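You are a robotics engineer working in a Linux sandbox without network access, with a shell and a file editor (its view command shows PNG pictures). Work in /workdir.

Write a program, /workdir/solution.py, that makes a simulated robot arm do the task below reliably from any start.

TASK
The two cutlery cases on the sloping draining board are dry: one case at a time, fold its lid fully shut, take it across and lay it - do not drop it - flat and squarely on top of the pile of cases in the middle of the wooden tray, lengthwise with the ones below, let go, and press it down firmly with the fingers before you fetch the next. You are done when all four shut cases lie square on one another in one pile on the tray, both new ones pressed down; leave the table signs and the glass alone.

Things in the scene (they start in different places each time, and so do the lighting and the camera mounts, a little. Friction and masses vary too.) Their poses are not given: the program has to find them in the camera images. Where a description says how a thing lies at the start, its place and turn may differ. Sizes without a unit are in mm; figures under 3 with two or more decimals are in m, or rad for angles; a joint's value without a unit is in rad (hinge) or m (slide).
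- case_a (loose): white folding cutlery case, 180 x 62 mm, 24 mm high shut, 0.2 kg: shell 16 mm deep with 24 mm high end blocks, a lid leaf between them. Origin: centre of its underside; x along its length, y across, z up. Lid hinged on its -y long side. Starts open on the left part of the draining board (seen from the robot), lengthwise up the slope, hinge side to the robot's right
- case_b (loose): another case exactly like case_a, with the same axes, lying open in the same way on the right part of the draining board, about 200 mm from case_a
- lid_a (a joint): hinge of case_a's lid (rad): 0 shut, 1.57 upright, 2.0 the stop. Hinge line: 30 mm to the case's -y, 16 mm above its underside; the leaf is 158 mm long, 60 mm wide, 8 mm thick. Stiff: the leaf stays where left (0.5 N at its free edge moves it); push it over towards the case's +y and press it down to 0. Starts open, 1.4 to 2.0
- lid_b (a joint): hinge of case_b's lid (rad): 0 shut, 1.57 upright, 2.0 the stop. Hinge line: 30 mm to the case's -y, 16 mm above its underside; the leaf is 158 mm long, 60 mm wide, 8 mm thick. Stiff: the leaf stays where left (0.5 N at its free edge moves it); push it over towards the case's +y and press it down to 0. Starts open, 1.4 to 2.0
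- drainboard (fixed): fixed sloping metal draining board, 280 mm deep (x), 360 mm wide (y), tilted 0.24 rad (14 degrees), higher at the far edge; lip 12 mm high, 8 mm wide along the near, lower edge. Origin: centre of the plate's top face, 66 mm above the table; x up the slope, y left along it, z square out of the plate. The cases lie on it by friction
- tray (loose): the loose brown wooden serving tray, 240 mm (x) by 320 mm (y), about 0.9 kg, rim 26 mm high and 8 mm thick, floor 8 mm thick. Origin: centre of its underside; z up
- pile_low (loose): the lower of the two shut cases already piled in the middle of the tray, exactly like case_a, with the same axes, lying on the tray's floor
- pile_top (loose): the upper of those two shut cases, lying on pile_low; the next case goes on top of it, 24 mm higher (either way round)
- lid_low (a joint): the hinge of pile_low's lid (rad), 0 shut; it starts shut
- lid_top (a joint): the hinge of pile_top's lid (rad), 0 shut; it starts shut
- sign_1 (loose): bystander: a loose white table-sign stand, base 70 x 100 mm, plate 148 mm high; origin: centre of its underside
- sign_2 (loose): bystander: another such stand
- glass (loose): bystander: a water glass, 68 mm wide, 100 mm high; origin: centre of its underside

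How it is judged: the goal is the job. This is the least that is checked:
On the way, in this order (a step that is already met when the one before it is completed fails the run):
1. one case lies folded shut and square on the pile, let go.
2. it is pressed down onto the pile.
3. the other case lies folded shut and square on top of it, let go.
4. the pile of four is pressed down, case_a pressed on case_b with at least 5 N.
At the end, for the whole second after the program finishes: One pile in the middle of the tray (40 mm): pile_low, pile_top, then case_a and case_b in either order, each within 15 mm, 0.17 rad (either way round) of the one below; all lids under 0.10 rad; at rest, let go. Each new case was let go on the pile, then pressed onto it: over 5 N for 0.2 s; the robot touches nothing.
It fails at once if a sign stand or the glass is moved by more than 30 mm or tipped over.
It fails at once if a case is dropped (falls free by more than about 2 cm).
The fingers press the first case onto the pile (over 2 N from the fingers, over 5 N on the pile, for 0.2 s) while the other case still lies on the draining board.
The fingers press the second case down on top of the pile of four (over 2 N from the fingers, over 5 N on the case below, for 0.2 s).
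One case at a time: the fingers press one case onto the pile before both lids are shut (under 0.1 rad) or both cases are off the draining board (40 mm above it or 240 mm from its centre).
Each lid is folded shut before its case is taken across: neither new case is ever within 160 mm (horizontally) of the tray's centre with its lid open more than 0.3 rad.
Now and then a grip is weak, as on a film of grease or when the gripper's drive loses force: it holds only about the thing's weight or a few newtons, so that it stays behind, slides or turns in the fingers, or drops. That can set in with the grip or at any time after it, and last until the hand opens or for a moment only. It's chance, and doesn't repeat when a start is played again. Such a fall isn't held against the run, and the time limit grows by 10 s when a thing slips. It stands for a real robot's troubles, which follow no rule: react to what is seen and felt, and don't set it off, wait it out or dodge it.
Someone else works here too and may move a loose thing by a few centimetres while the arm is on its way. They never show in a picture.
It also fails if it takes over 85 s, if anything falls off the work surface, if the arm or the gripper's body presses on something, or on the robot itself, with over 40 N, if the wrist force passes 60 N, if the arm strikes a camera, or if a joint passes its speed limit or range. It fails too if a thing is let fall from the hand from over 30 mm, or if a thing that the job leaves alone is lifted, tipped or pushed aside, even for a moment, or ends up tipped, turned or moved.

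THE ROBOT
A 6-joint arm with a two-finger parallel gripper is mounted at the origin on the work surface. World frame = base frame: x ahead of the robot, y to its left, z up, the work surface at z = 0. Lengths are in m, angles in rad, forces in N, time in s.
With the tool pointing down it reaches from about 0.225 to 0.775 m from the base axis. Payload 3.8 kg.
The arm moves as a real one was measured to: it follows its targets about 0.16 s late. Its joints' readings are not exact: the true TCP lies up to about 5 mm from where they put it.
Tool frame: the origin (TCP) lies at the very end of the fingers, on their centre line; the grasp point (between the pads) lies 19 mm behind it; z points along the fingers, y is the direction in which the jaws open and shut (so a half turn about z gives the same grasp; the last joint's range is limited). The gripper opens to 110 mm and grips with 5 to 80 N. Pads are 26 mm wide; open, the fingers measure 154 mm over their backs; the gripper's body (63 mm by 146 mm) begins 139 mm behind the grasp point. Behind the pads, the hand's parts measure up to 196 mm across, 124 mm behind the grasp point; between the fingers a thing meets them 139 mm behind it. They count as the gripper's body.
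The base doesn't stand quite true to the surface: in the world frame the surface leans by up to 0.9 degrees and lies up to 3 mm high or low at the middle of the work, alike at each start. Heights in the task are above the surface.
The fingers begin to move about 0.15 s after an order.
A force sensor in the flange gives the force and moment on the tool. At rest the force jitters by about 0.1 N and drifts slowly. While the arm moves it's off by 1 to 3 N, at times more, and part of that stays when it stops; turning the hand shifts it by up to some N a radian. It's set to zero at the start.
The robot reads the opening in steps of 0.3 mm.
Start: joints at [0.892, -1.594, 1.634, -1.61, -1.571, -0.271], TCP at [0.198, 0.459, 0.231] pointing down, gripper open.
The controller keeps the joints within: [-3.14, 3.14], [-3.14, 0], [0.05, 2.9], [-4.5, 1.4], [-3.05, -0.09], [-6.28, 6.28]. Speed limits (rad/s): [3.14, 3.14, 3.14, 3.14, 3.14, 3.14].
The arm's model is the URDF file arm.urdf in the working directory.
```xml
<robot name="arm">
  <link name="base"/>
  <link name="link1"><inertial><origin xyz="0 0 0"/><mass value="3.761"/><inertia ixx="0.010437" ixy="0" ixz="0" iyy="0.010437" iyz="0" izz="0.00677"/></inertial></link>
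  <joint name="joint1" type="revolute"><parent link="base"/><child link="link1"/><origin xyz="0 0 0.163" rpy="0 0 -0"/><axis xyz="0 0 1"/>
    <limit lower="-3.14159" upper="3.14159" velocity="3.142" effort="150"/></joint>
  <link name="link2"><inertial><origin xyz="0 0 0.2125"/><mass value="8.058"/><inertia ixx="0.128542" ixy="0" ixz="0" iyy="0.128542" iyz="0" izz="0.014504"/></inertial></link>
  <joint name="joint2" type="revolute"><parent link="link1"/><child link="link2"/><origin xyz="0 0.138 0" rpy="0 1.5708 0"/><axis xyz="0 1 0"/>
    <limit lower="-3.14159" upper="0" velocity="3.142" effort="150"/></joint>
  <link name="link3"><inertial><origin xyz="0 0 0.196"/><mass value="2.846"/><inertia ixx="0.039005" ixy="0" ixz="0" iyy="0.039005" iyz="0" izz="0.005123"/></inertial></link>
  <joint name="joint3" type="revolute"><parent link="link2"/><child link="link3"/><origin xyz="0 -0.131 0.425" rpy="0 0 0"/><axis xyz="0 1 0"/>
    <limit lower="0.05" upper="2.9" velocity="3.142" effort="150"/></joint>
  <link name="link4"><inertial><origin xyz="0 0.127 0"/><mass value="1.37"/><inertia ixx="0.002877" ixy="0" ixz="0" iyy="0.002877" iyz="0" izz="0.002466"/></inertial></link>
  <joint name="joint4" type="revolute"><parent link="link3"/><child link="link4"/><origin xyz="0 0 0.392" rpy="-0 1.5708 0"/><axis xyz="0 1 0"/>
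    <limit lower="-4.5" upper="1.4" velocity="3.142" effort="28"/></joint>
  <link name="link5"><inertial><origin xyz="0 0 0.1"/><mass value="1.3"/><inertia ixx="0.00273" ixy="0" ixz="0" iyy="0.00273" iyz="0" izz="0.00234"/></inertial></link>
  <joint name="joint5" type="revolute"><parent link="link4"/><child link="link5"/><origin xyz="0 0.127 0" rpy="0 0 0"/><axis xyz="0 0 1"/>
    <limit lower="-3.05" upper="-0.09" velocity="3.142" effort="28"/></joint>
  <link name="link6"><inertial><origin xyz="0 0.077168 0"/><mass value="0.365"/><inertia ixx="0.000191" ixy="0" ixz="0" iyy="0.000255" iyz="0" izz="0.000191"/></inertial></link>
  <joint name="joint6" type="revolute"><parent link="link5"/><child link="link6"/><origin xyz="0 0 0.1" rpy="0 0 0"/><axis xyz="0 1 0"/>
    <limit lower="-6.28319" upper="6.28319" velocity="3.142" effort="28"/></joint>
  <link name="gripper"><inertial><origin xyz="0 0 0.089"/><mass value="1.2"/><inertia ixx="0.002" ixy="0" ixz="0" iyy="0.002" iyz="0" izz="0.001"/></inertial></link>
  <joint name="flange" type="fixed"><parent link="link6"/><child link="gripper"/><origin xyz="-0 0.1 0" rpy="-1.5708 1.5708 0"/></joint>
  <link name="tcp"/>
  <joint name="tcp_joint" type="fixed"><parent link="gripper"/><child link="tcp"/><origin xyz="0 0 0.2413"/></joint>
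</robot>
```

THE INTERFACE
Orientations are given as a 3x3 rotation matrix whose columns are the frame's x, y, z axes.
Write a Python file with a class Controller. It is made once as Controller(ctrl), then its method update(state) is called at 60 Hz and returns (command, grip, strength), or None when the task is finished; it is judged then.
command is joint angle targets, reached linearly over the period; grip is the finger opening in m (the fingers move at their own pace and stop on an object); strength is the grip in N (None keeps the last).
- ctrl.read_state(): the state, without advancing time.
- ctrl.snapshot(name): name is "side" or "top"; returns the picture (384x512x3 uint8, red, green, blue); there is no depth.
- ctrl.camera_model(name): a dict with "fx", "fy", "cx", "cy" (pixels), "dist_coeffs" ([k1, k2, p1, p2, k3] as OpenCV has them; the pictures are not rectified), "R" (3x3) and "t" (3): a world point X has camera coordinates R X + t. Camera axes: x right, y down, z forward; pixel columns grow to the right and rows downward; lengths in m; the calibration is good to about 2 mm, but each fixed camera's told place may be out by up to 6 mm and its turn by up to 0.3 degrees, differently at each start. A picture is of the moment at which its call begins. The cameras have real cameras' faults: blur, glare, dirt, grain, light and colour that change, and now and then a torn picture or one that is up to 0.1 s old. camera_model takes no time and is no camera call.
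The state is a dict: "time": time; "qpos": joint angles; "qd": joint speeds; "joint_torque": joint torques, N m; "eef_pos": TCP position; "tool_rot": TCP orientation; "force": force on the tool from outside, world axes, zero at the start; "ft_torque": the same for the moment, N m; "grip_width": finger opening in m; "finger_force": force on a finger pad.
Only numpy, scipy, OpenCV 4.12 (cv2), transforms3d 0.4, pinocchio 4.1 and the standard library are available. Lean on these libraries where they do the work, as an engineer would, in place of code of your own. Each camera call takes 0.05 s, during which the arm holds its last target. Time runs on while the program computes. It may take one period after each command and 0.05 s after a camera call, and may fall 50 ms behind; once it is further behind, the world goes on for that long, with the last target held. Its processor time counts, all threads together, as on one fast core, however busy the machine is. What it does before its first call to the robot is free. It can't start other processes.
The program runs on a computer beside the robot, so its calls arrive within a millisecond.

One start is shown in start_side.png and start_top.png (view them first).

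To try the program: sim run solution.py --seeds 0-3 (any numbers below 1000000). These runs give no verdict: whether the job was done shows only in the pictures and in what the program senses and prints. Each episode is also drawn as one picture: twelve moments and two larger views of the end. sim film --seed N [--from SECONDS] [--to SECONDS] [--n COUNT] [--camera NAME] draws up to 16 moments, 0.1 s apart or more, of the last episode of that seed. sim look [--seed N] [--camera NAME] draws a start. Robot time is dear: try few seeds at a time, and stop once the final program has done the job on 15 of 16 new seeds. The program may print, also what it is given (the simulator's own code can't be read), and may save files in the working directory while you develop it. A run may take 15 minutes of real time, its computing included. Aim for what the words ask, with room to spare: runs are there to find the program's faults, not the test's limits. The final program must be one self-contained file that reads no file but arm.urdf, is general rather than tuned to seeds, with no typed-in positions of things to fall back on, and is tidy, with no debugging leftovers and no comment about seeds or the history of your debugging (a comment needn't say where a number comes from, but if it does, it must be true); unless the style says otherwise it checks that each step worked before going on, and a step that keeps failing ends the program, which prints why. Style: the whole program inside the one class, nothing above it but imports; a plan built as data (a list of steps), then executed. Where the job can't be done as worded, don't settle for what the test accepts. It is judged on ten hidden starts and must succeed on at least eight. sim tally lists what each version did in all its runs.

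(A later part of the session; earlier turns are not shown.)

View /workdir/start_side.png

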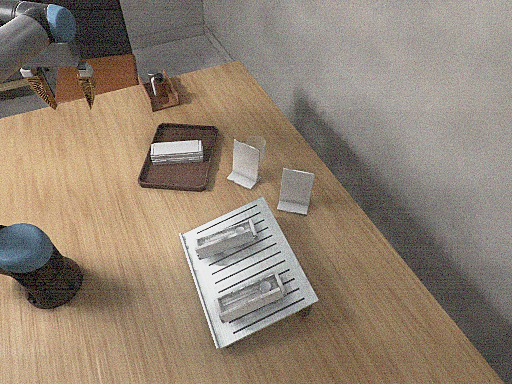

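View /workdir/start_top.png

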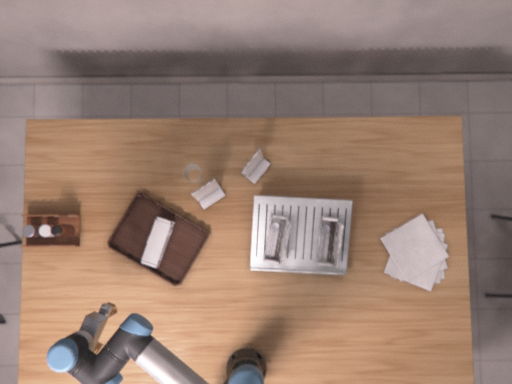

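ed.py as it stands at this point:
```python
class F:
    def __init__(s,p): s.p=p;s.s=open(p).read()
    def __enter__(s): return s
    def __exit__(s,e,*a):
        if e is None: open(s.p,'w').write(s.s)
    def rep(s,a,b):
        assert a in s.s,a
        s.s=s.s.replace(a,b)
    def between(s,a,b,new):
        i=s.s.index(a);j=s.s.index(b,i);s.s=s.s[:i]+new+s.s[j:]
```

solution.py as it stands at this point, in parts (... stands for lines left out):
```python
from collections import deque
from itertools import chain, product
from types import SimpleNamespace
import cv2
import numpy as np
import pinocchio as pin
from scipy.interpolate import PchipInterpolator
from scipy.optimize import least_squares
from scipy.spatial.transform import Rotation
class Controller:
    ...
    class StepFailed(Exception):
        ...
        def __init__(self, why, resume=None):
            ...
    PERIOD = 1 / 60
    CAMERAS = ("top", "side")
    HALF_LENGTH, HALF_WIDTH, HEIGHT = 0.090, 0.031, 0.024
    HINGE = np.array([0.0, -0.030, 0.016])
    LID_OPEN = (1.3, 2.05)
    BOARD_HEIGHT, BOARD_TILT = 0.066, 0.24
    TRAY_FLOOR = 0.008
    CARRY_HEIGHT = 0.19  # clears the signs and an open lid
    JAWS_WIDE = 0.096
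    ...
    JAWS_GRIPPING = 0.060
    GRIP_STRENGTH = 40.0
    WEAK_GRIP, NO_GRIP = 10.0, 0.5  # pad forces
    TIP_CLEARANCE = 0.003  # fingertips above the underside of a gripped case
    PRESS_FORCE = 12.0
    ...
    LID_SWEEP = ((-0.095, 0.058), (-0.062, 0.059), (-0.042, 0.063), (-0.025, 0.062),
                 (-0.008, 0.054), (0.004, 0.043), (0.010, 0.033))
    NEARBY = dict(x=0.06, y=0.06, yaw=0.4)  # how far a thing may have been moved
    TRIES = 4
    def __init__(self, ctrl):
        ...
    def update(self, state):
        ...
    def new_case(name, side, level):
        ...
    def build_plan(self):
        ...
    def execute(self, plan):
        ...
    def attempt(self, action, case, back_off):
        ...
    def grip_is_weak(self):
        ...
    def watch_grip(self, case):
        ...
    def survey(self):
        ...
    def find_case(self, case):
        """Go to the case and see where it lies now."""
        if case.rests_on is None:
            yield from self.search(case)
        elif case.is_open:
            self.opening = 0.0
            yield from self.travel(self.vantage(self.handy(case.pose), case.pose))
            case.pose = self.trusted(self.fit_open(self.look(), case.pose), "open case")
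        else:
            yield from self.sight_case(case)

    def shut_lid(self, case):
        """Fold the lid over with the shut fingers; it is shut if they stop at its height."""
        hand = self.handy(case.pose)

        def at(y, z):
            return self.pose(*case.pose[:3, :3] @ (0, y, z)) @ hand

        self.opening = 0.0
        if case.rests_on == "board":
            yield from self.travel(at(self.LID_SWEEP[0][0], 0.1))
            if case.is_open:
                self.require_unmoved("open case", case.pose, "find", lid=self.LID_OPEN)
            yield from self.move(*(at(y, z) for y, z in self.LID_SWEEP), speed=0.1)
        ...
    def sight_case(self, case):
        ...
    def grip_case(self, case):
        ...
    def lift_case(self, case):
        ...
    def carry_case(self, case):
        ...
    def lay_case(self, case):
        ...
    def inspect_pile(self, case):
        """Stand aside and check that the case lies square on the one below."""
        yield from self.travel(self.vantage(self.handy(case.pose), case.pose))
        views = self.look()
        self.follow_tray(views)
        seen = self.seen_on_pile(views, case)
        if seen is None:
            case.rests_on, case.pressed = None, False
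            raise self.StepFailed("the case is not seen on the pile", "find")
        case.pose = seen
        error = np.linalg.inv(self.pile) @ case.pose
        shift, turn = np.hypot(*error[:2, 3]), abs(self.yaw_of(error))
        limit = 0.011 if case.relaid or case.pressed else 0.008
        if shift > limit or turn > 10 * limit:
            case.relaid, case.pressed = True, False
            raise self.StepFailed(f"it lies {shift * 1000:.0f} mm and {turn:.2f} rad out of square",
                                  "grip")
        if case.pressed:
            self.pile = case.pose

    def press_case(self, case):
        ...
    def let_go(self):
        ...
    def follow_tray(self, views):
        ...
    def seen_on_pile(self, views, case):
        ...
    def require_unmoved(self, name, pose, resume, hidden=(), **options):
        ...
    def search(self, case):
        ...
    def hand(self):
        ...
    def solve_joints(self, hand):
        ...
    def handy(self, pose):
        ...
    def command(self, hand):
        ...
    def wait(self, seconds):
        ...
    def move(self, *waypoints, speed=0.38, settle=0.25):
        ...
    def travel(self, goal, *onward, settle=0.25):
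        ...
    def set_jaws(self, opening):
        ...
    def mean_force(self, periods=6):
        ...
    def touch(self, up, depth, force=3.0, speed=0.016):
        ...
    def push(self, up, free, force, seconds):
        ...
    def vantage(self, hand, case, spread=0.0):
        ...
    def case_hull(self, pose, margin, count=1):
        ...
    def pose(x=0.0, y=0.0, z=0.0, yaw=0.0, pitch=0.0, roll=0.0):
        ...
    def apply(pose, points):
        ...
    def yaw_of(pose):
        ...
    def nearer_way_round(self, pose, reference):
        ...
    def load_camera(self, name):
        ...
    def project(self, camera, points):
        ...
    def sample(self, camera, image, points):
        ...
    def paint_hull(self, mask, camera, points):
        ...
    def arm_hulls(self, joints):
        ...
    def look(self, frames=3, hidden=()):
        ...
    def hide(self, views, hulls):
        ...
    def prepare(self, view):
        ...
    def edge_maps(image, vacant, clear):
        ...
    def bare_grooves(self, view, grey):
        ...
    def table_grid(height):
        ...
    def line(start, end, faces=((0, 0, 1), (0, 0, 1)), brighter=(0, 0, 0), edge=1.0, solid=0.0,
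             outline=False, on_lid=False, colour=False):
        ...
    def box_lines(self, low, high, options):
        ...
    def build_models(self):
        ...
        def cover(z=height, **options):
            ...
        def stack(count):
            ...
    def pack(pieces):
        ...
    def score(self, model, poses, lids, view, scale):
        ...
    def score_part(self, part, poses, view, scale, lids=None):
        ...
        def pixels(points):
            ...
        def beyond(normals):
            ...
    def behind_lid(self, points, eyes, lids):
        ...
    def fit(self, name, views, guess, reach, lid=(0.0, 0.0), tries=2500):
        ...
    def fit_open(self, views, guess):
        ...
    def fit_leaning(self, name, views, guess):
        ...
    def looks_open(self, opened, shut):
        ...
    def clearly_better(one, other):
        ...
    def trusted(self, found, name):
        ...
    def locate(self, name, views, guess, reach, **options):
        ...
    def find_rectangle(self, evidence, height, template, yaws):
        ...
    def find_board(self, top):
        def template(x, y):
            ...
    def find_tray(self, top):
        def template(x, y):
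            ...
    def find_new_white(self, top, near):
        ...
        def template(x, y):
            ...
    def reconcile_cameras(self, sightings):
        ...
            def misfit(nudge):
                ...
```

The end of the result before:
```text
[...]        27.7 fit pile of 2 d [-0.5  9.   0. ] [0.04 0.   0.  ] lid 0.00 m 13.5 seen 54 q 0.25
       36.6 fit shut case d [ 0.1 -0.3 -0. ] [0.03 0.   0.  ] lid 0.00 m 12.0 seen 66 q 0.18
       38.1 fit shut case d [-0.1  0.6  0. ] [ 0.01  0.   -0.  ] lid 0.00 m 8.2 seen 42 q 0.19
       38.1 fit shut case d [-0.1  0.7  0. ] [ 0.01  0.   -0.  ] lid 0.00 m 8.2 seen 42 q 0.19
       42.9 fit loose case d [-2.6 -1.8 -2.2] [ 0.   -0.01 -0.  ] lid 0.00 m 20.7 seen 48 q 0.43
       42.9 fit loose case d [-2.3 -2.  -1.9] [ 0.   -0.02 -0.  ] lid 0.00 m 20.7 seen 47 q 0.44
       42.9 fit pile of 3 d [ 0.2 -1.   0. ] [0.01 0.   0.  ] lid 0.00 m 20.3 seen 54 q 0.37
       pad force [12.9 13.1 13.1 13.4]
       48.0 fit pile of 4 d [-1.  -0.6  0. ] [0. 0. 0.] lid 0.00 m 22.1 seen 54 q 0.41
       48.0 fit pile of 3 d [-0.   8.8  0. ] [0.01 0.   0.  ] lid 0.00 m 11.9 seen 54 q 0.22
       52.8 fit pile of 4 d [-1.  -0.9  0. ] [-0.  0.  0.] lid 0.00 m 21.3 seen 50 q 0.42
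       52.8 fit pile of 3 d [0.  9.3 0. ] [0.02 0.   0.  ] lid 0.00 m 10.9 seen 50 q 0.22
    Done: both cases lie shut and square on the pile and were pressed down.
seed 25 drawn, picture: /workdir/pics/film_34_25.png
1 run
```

```bash
cd /workdir; cat src/[0-9]*.py > solution.py; awk 'length>100{print FILENAME": "FNR}' solution.py; sed -n '1,135p' solution.py; sed -n '/def search/,/# ---.* geometry/p' solution.py; sed -n '/def look(/,/def bare_grooves/p;/def build_models/,/def score(/p' solution.py
```

```text
from collections import deque
from itertools import chain, product
from types import SimpleNamespace

import cv2
import numpy as np
import pinocchio as pin
from scipy.interpolate import PchipInterpolator
from scipy.optimize import least_squares
from scipy.spatial.transform import Rotation


class Controller:
    """Shuts two cutlery cases, lays them on the pile on the tray and presses them down.

    Poses are 4x4 matrices; units are m, rad, N and s. Things are found by fitting
    edge models to both cameras; heights are found by touch. The plan is a list of
    steps, each a generator that yields once per control period.
    """

    class StepFailed(Exception):
        """A step's check failed; `resume` names the step to go back to."""

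        def __init__(self, why, resume=None):
            super().__init__(why)
            self.resume = resume

    PERIOD = 1 / 60
    CAMERAS = ("top", "side")

    HALF_LENGTH, HALF_WIDTH, HEIGHT = 0.090, 0.031, 0.024
    HINGE = np.array([0.0, -0.030, 0.016])
    LID_OPEN = (1.3, 2.05)
    BOARD_HEIGHT, BOARD_TILT = 0.066, 0.24
    TRAY_FLOOR = 0.008

    CARRY_HEIGHT = 0.19  # clears the signs and an open lid
    JAWS_WIDE = 0.096
    # Squeezes the 62 mm shell, but cannot pinch the 60 mm leaf open if the case slides.
    JAWS_GRIPPING = 0.060
    GRIP_STRENGTH = 40.0
    WEAK_GRIP, NO_GRIP = 10.0, 0.5  # pad forces
    TIP_CLEARANCE = 0.003  # fingertips above the underside of a gripped case
    PRESS_FORCE = 12.0
    # The fingertips' (y, z) in the case's frame: an arc about the hinge, near the free edge.
    LID_SWEEP = ((-0.095, 0.058), (-0.062, 0.059), (-0.042, 0.063), (-0.025, 0.062),
                 (-0.008, 0.054), (0.004, 0.043), (0.010, 0.033))
    NEARBY = dict(x=0.06, y=0.06, yaw=0.4)  # how far a thing may have been moved
    TRIES = 4

    def __init__(self, ctrl):
        cv2.setNumThreads(1)
        self.ctrl = ctrl
        self.arm = pin.buildModelFromUrdf("arm.urdf")
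        self.arm_data = self.arm.createData()
        self.tcp = self.arm.getFrameId("tcp")
        self.models = self.build_models()
        self.random = np.random.default_rng(0)
        self.cameras = [self.load_camera(name) for name in self.CAMERAS]

        self.state = ctrl.read_state()
        self.joints = np.array(self.state["qpos"])
        self.target = self.hand()
        self.opening = self.state["grip_width"]
        self.board = self.tray = self.pile = None
        self.pad_forces = deque(maxlen=3)
        self.first_views = None
        self.doubted = None  # the last pose that a partly blocked view put in doubt
        self.held = None  # pose of the gripped case in the hand's frame
        self.cases = [self.new_case("case_b", side=-1, level=3),
                      self.new_case("case_a", side=1, level=4)]
        self.running = self.execute(self.build_plan())

    def update(self, state):
        self.state = state
        self.pad_forces.append(state["finger_force"])
        try:
            next(self.running)
        except StopIteration:
            return None
        return self.joints, self.opening, self.GRIP_STRENGTH

    # ---------------------------------------------------------------------- plan

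    @staticmethod
    def new_case(name, side, level):
        return SimpleNamespace(
            name=name,
            side=side,  # +1: left part of the board, -1: right part
            level=level,  # its place in the pile, counted from the bottom
            pose=None,
            rests_on="board",  # "board", "pile", "other", or None if it has to be searched for
            is_open=True,
            felt_offset=0.0,  # its top as felt, above its top as seen
            relaid=False,
            pressed=False)

    def build_plan(self):
        per_case = [("find", self.find_case), ("shut", self.shut_lid), ("sight", self.sight_case),
                    ("grip", self.grip_case), ("lift", self.lift_case), ("carry", self.carry_case),
                    ("lay", self.lay_case), ("inspect", self.inspect_pile),
                    ("press", self.press_case), ("confirm", self.inspect_pile)]
        return [("survey", self.survey, None)] + [
            (name, action, case) for case in self.cases for name, action in per_case]

    def execute(self, plan):
        """Run the steps in turn; after a failure back off and resume where it says."""
        failures = [0] * len(plan)
        index, back_off = 0, False
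        while index < len(plan):
            name, action, case = plan[index]
            try:
                for _ in self.attempt(action, case, back_off):
                    yield
                    self.watch_grip(case)
                index, back_off = index + 1, False
            except self.StepFailed as failure:
                label = f"{name} {case.name}" if case else name
                print(f"{self.state['time']:.1f} s, {label}: {failure}")
                failures[index] += 1
                if failures[index] == self.TRIES:
                    print(f"Giving up: '{label}' failed {self.TRIES} times.")
                    return
                index = next(k for k, step in enumerate(plan)
                             if step[0] == (failure.resume or name) and step[2] is case)
                back_off = case is not None
        print("Done: both cases lie shut and square on the pile and were pressed down.")

    def attempt(self, action, case, back_off):
        if back_off and self.target[2, 3] < self.CARRY_HEIGHT - 0.01:
            yield from self.move(self.target @ self.pose(z=0.04), speed=0.15, settle=0)
        yield from action(case) if case else action()

    def grip_is_weak(self):
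        return max(self.pad_forces) < self.WEAK_GRIP
    def search(self, case):
        """Find a case that is no longer where it was: on the pile, on wood, or on the board."""
        last = self.pose(*case.pose[:2, 3], 0.03, self.yaw_of(case.pose))
        yield from self.travel(self.vantage(self.handy(last), last, spread=0.07))
        views = self.look(frames=5)

        self.follow_tray(views)
        seen = self.seen_on_pile(views, case)
        if seen is not None:
            case.pose, case.rests_on, case.felt_offset = seen, "pile", 0.0
            raise self.StepFailed("the case lies on the pile", "inspect")

        self.hide(views, [self.case_hull(self.pile, 0.004, case.level - 1)] + [
            self.apply(other.pose, [*product((-0.09, 0.09), (-0.04, 0.03), (0, 0.05))])
            for other in self.cases if other.level > case.level])
        guess, share = self.find_new_white(views[0], last)
        if share > 0.35:
            case.pose = self.trusted(self.fit_leaning("loose case", views, guess), "case")
            case.rests_on, case.is_open = "other", False
            return

        local = np.linalg.inv(self.board) @ self.nearer_way_round(last, self.board)
        guess = self.board @ self.pose(*local[:2, 3].clip(-0.12, 0.12), yaw=self.yaw_of(local))
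        shut = self.fit("shut case", views, guess, dict(x=0.09, y=0.12, yaw=0.7), tries=12000)
        opened = self.fit_open(views, guess)
        leaning = self.fit_leaning("shut case", views, shut.pose @ self.pose(z=0.02))
        case.is_open = self.looks_open(opened, shut)
        if not case.is_open and self.clearly_better(leaning, shut):
            case.pose, case.rests_on = self.trusted(leaning, "case"), "other"
        else:
            case.pose = self.trusted(opened if case.is_open else shut, "case")
            case.rests_on = "board"

    # -------------------------------------------------------------------- motion

    def hand(self):
        """The measured hand pose: the tool frame turned over, so that z points up."""
        tool = np.eye(4)
        tool[:3, :3], tool[:3, 3] = self.state["tool_rot"], self.state["eef_pos"]
        return tool * (1, -1, -1, 1)

    def solve_joints(self, hand):
        """Joint angles for a hand pose, or None if it is out of reach."""
        goal, joints = pin.SE3(hand * (1, -1, -1, 1)), self.joints
        for _ in range(40):
            pin.framesForwardKinematics(self.arm, self.arm_data, joints)
            error = pin.log6(self.arm_data.oMf[self.tcp].actInv(goal)).vector
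            if np.abs(error).max() < 1e-5:
                margin = np.minimum(joints - self.arm.lowerPositionLimit,
                                    self.arm.upperPositionLimit - joints)
                return joints if margin.min() > 0.05 else None
            jacobian = pin.computeFrameJacobian(self.arm, self.arm_data, joints, self.tcp)
            step = np.linalg.solve(jacobian.T @ jacobian + 1e-6 * np.eye(6), jacobian.T @ error)
            joints = joints + step / max(1.0, np.abs(step).max() / 0.3)
        return None

    def handy(self, pose):
        """`pose` or its half turn: the shorter turn, unless that winds up the wrist."""
        pose = self.nearer_way_round(pose, self.target)
        wrist = self.joints[5] - self.yaw_of(np.linalg.inv(self.target) @ pose)
        winds_up = abs(wrist) > max(4.0, abs(self.joints[5]) + 0.4)
        return pose @ self.pose(yaw=np.pi) if winds_up else pose

    def command(self, hand):
        """Spend a period on a new hand target, or more if a joint would be too fast."""
        goal = self.solve_joints(hand)
        if goal is None:
            raise self.StepFailed("the place is out of reach")
        self.target = hand
        periods = int(np.abs(goal - self.joints).max() / (2.3 * self.PERIOD)) + 1
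        for self.joints in np.linspace(self.joints, goal, periods + 1)[1:]:
            yield

    def wait(self, seconds):
        for _ in range(round(seconds / self.PERIOD)):
            yield

    def move(self, *waypoints, speed=0.38, settle=0.25):
        """Move the hand smoothly through the waypoints at about this mean speed."""
        poses = np.array([self.target, *waypoints])
        angles = np.unwrap(Rotation.from_matrix(poses[:, :3, :3]).as_euler("ZYX"), axis=0)
        path = np.hstack([poses[:, :3, 3], angles])
        legs = np.diff(path, axis=0)
        times = np.maximum(np.linalg.norm(legs[:, :3], axis=1) / speed,
                           np.linalg.norm(legs[:, 3:], axis=1) / 1.1) + 1e-3
        curve = PchipInterpolator(np.r_[0, np.cumsum(times)] / times.sum(), path)
        periods = round((times.sum() + 0.25) / self.PERIOD)
        for share in np.linspace(0, 1, periods + 1)[1:]:
            yield from self.command(self.pose(*curve(share * share * (3 - 2 * share))))
        yield from self.wait(settle)

    def travel(self, goal, *onward, settle=0.25):
        """Rise above everything on the table, cross to `goal`, and go on from there."""
        start, end = self.target.copy(), goal.copy()
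        for pose in (start, end):
            pose[2, 3] = max(pose[2, 3], self.CARRY_HEIGHT)
        yield from self.move(start, end, goal, *onward, settle=settle)

    def set_jaws(self, opening):
        """Order an opening and wait until the fingers have reached it or stopped."""
        self.opening = opening
        yield from self.wait(0.25)
        widths = []
        while len(widths) < 6 or (np.ptp(widths[-6:]) > 0.0005 and len(widths) < 120):
            widths.append(self.state["grip_width"])
            yield

    def mean_force(self, periods=6):
        readings = []
        for _ in range(periods):
            yield
            readings.append(self.state["force"])
        return np.mean(readings, axis=0)

    def touch(self, up, depth, force=3.0, speed=0.016):
        """Creep up to `depth` against `up`, until `force` resists and stays after stopping.

        Returns the force reading from before contact, or None if nothing was met.
        """
        free = yield from self.mean_force()
        floor = self.target[:3, 3] @ up - depth
        while self.target[:3, 3] @ up > floor:
            yield from self.command(self.pose(*-up * speed * self.PERIOD) @ self.target)
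            if (self.state["force"] - free) @ up > force:
                lag = (self.hand() - self.target)[:3, 3] @ up
                yield from self.command(self.pose(*up * (lag - 0.0002)) @ self.target)
                yield from self.wait(0.15)
                if ((yield from self.mean_force()) - free) @ up > 0.6 * force:
                    return free
        return None

    def push(self, up, free, force, seconds):
        """Build up a force against `up`; returns whether it stood for `seconds`."""
        stood = 0.0
        for _ in range(round(3.5 / self.PERIOD)):
            felt = (self.state["force"] - free) @ up
            stood = stood + self.PERIOD if felt > 0.7 * force else 0.0
            if stood >= seconds:
                return True
            rate = np.clip(0.0004 * (felt - force), -0.004, 0.004)
            yield from self.command(self.pose(*up * rate * self.PERIOD) @ self.target)
        return False

    def vantage(self, hand, case, spread=0.0):
        """A hand pose high over and near `hand` from which the arm hides little of `case`.

        `spread` widens the area to be kept in view.
        """
        hand = self.pose(z=self.CARRY_HEIGHT - hand[2, 3]) @ hand
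        x, y, widest = 0.1 + spread, 0.04 + spread, 0.14 + 2 * spread
        top_face = [*product(np.linspace(-x, x, 7), (-y, 0, y), (self.HEIGHT,))]
        choices = [(-np.inf, hand)]
        for radius, bearing in [(0, 0), *product((widest / 2, widest), np.arange(8) * np.pi / 4)]:
            pose = self.pose(radius * np.cos(bearing), radius * np.sin(bearing)) @ hand
            joints = self.solve_joints(pose)
            if joints is None or not 0.3 < np.hypot(*pose[:2, 3]) < 0.74:
                continue
            shown, hulls = 0.0, self.arm_hulls(joints)
            for camera in self.cameras:
                clear = np.ones((384, 512), np.uint8)
                for hull in hulls:
                    self.paint_hull(clear, camera, hull)
                if self.held is not None:
                    carried = pose @ self.held
                    shown += self.sample(camera, clear, self.apply(carried, [top_face])).mean()
                    self.paint_hull(clear, camera, self.case_hull(carried, 0.015))
                shown += self.sample(camera, clear, self.apply(case, [top_face])).mean()
            choices.append((shown - 0.28 * radius / widest, pose))
        return max(choices, key=lambda choice: choice[0])[1]

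    def case_hull(self, pose, margin, count=1):
        """Corners of a box round a case and the `count - 1` cases under it."""
        x, y = self.HALF_LENGTH + margin, self.HALF_WIDTH + margin
        heights = ((1 - count) * self.HEIGHT, self.HEIGHT)
        return self.apply(pose, [*product((-x, x), (-y, y), heights)])

    # ------------------------------------------------------------------ geometry
    def look(self, frames=3, hidden=()):
        """Take a view from each camera, leaving out the arm and the `hidden` hulls."""
        shots = [[self.ctrl.snapshot(name) for name in self.CAMERAS] for _ in range(frames)]
        views = []
        for camera, pictures in zip(self.cameras, zip(*shots)):
            stack = np.float32(pictures)
            trimmed_mean = (stack.sum(0) - stack.max(0) - stack.min(0)) / (frames - 2)
            rgb = np.log(cv2.undistort(trimmed_mean, camera.lens, camera.distortion) + 12)
            views.append(SimpleNamespace(camera=camera, rgb=rgb, clear=np.ones_like(rgb[..., 0])))
        self.hide(views, self.arm_hulls(self.state["qpos"]) + list(hidden))
        return views

    def hide(self, views, hulls):
        """Leave whatever these hulls cover out of the views."""
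        for view in views:
            for hull in hulls:
                self.paint_hull(view.clear, view.camera, hull)
            self.prepare(view)

    def prepare(self, view):
        """Add edge maps of brightness and of colour, without the board's own lines."""
        warmth = cv2.GaussianBlur(view.rgb[..., 0] - view.rgb[..., 2], (0, 0), 0.7)
        table = self.sample(view.camera, warmth, self.table_grid(0.0)[10:130:3, 40:-40:3])
        neutral, wood = np.percentile(table, (5, 60))
        view.wooden = np.float32(np.clip((warmth - neutral) / (wood - neutral) * 3 - 1.3, 0, 1))
        grey = view.rgb @ np.float32([0.2, 0.35, 0.45])
        vacant, usable = view.wooden.copy(), view.clear.copy()
        if self.board is not None:
            grooves = self.bare_grooves(view, grey)
            rest = 1 - cv2.dilate(grooves, np.ones((3, 3)))
            filled = (cv2.GaussianBlur(grey * rest, (0, 0), 1.5)
                      / (cv2.GaussianBlur(rest, (0, 0), 1.5) + 1e-6))
            grey = np.where(rest > 0, grey, filled)
            plate = self.apply(self.board, [*product((-0.14, 0.14), (-0.18, 0.18), (0,))])
            self.paint_hull(vacant, view.camera, plate)
            vacant = np.maximum(vacant, 1 - rest)
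            for border in (product((-0.145, -0.127), (-0.18, 0.18), (0, 0.012)),
                           product((0.134, 0.146), (-0.18, 0.18), (0,)),
                           product((-0.14, 0.14), (0.174, 0.186), (0,)),
                           product((-0.14, 0.14), (-0.186, -0.174), (0,))):
                self.paint_hull(usable, view.camera, self.apply(self.board, [*border]))
        view.maps = [self.edge_maps(np.exp(cue), vacant, usable) for cue in (grey, -warmth)]

    @staticmethod
    def edge_maps(image, vacant, clear):
        """Relative gradient, visibility and 'no case here', at a coarse and a fine scale."""
        level = cv2.GaussianBlur(image, (0, 0), 4)
        maps = []
        for blur in (1.5, 0.7):
            smooth = cv2.GaussianBlur(image, (0, 0), blur)
            slopes = [cv2.Sobel(smooth, -1, dx, 1 - dx, scale=(blur + 0.5) / 8) / level
                      for dx in (1, 0)]
            layers = slopes + [1.0, cv2.GaussianBlur(vacant, (0, 0), blur)]
            maps.append(cv2.merge([layer * clear for layer in layers]))
        return maps

    def bare_grooves(self, view, grey):
    def build_models(self):
        length, width, height = self.HALF_LENGTH, self.HALF_WIDTH, self.HEIGHT
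        low, high = (-length, -width, 0), (length, width, height)

        board = self.box_lines((-0.14, -0.18, 0), (0.14, 0.18, 0), lambda n: (
            dict(brighter=-n * (1, 1, 0)) if n[2] > 0 and n[0] >= 0 else None))
        board += self.line((-0.14, -0.18, 0.012), (-0.14, 0.18, 0.012), brighter=(1, 0, 0))
        for y, side in product((-0.0145, 0.0145, 0.0435), (-1, 1)):
            flank = y + 0.004 * side
            board += self.line((-0.09, flank, 0), (0.11, flank, 0), brighter=(0, side, 0))

        tray = self.box_lines((-0.12, -0.16, 0), (0.12, 0.16, 0.026), lambda n: (
            dict(brighter=n, outline=True) if n[2] else None))

        def cover(z=height, **options):
            return [piece for y in (-0.022, -0.008, 0.008, 0.022) for piece in
                    self.line((-0.08, y, z), (0.08, y, z), edge=0, solid=1, **options)]

        seams = []
        for seam, side in product((-0.0795, 0.0795), (-1, 1)):
            flank = seam + 0.003 * side
            seams += self.line((flank, -width, height), (flank, width, height),
                               brighter=(side, 0, 0), edge=0.7, solid=0.5)
        plain = cover() + seams + self.box_lines(low, high, lambda n: (
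            dict(edge=1 if n[2] > 0 else 0.5)))
        shut = plain + self.box_lines(low, high, lambda n: (
            dict(brighter=n, outline=True, colour=True)))
        loose = plain + self.box_lines(low, high, lambda n: (
            dict(brighter=-n, outline=True, colour=True, edge=1.5)))

        def stack(count):
            """The top one of `count` piled cases, bright against wood."""
            bottom = (-length, -width, (1 - count) * height)
            rim = self.box_lines(low, high, lambda n: (
                dict(brighter=-n * (1, 1, 0), edge=0.5) if n[2] > 0 else
                dict(brighter=-n, outline=True) if n[2] == 0 else None))
            outline = self.box_lines(bottom, high, lambda n: (
                dict(brighter=-n, outline=True, edge=0.6) if n[2] else None))
            tint = self.box_lines(low, high, lambda n: (
                dict(brighter=-n, outline=True, colour=True) if n[2] >= 0 else None))
            return cover() + seams + rim + outline + tint

        opened = self.box_lines((-0.079, -0.03, 0.016), (0.079, 0.03, height), lambda n: (
            dict(on_lid=True) if n[1] >= 0 else None))
        opened += cover(on_lid=True) + cover(0.016, faces=((0, 0, -1),) * 2, on_lid=True)
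        opened += self.line((-0.08, width, 0.016), (0.08, width, 0.016))
        opened += self.line((-length, -width, 0), (length, -width, 0), ((0, -1, 0),) * 2, edge=0.5)
        for side in (-1, 1):
            outer, inner = side * length, side * 0.08
            opened += self.line((outer, -width, height), (outer, width, height))
            opened += self.line((inner, -width, height), (inner, width, height),
                                brighter=(side, 0, 0), edge=1.5)
            chopsticks = -0.013 + 0.007 * side
            opened += self.line((-0.07, chopsticks, 0.008), (0.07, chopsticks, 0.008),
                                brighter=(0, side, 0))
        for y in (0.004, 0.02):
            opened += self.line((-0.085, y, 0.016), (0.085, y, 0.016), edge=0, solid=1)

        models = {"board": board, "tray": tray, "shut case": shut, "loose case": loose,
                  "open case": opened}
        models.update({f"pile of {count}": stack(count) for count in (2, 3, 4)})
        return {name: self.pack(pieces) for name, pieces in models.items()}

    @staticmethod
    def pack(pieces):
        """Pieces as arrays, in parts that share a rigid body and a kind of edge map."""
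        groups = {}
        for piece in pieces:
            groups.setdefault((piece["on_lid"], piece["colour"]), []).append(piece)
        return [SimpleNamespace(**{key: np.float32([piece[key] for piece in group])
                                   for key in group[0]}) for group in groups.values()]

    # ------------------------------------------------------------------- fitting

    def score(self, model, poses, lids, view, scale):
```

```bash
cd /workdir; python3 - <<'E'
from ed import F
with F('src/0head.py') as f:
    f.rep('    JAWS_WIDE = 0.096','    JAWS_WIDE, JAWS_SHUT = 0.096, 0.001')
with F('src/1plan.py') as f:
    f.rep('self.opening = 0.0','self.opening = self.JAWS_SHUT')
    f.rep('''    def build_plan(self):
''','''    def build_plan(self):
        """The steps, as (name, action, case)."""
''')
    f.rep('''        limit = 0.011 if case.relaid or case.pressed else 0.008
        if shift > limit or turn > 10 * limit:''','''        most_shift, most_turn = (0.011, 0.12) if case.relaid or case.pressed else (0.008, 0.09)
        if shift > most_shift or turn > most_turn:''')
with F('src/3motion.py') as f:
    f.rep('''        for self.joints in np.linspace(self.joints, goal, periods + 1)[1:]:
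''','''        for joints in np.linspace(self.joints, goal, periods + 1)[1:]:
            self.joints = joints
''')
    f.rep('''        for share in np.linspace(0, 1, periods + 1)[1:]:
            yield from self.command(self.pose(*curve(share * share * (3 - 2 * share))))
''','''        base_clearance = min(0.3, np.linalg.norm(path[:, :2], axis=1).min())
        for share in np.linspace(0, 1, periods + 1)[1:]:
            point = curve(share * share * (3 - 2 * share))
            point[:2] *= max(1.0, base_clearance / np.hypot(*point[:2]))
            yield from self.command(self.pose(*point))
''')
with F('src/4vision.py') as f:
    f.rep('''    def build_models(self):
''','''    def build_models(self):
        """Edge models by name. A shut case is on the board, a loose one is against wood."""
''')
    f.rep('''        shut = plain +''','''        # The white plastic is warmer in colour than the metal and bluer than the wood.
        shut = plain +''')
E
cat src/[0-9]*.py > solution.py; sim run solution.py --seeds 100-105
```

```text
seed 100: ran (54.58 s, 2.92 s of it while the program computed)
  peaks (forces smoothed over 0.04 s; joint_speed as a share of its limit): {'wrist_N': 13.18, 'joint_speed': 0.57}
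  printed:
    Done: both cases lie shut and square on the pile and were pressed down.
seed 101: ran (54.88 s, 2.82 s of it while the program computed)
  peaks (forces smoothed over 0.04 s; joint_speed as a share of its limit): {'wrist_N': 12.88, 'joint_speed': 0.66}
  printed:
    Done: both cases lie shut and square on the pile and were pressed down.
seed 102: ran (53.36 s, 2.36 s of it while the program computed)
  peaks (forces smoothed over 0.04 s; joint_speed as a share of its limit): {'wrist_N': 13.31, 'joint_speed': 0.59}
  printed:
    Done: both cases lie shut and square on the pile and were pressed down.
seed 103: ran (54.96 s, 2.94 s of it while the program computed)
  peaks (forces smoothed over 0.04 s; joint_speed as a share of its limit): {'wrist_N': 12.38, 'joint_speed': 0.59}
  printed:
    Done: both cases lie shut and square on the pile and were pressed down.
seed 104: ran (54.33 s, 2.69 s of it while the program computed)
  peaks (forces smoothed over 0.04 s; joint_speed as a share of its limit): {'wrist_N': 13.54, 'joint_speed': 0.63}
  printed:
    Done: both cases lie shut and square on the pile and were pressed down.
seed 105: ran (54.79 s, 2.58 s of it while the program computed)
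  peaks (forces smoothed over 0.04 s; joint_speed as a share of its limit): {'wrist_N': 12.89, 'joint_speed': 0.6}
  printed:
    Done: both cases lie shut and square on the pile and were pressed down.
seed 100 drawn, picture: /workdir/pics/film_40_100.png
seed 101 drawn, picture: /workdir/pics/film_40_101.png
seed 102 drawn, picture: /workdir/pics/film_40_102.png
seed 103 drawn, picture: /workdir/pics/film_40_103.png
seed 104 drawn, picture: /workdir/pics/film_40_104.png
seed 105 drawn, picture: /workdir/pics/film_40_105.png
6 run
```

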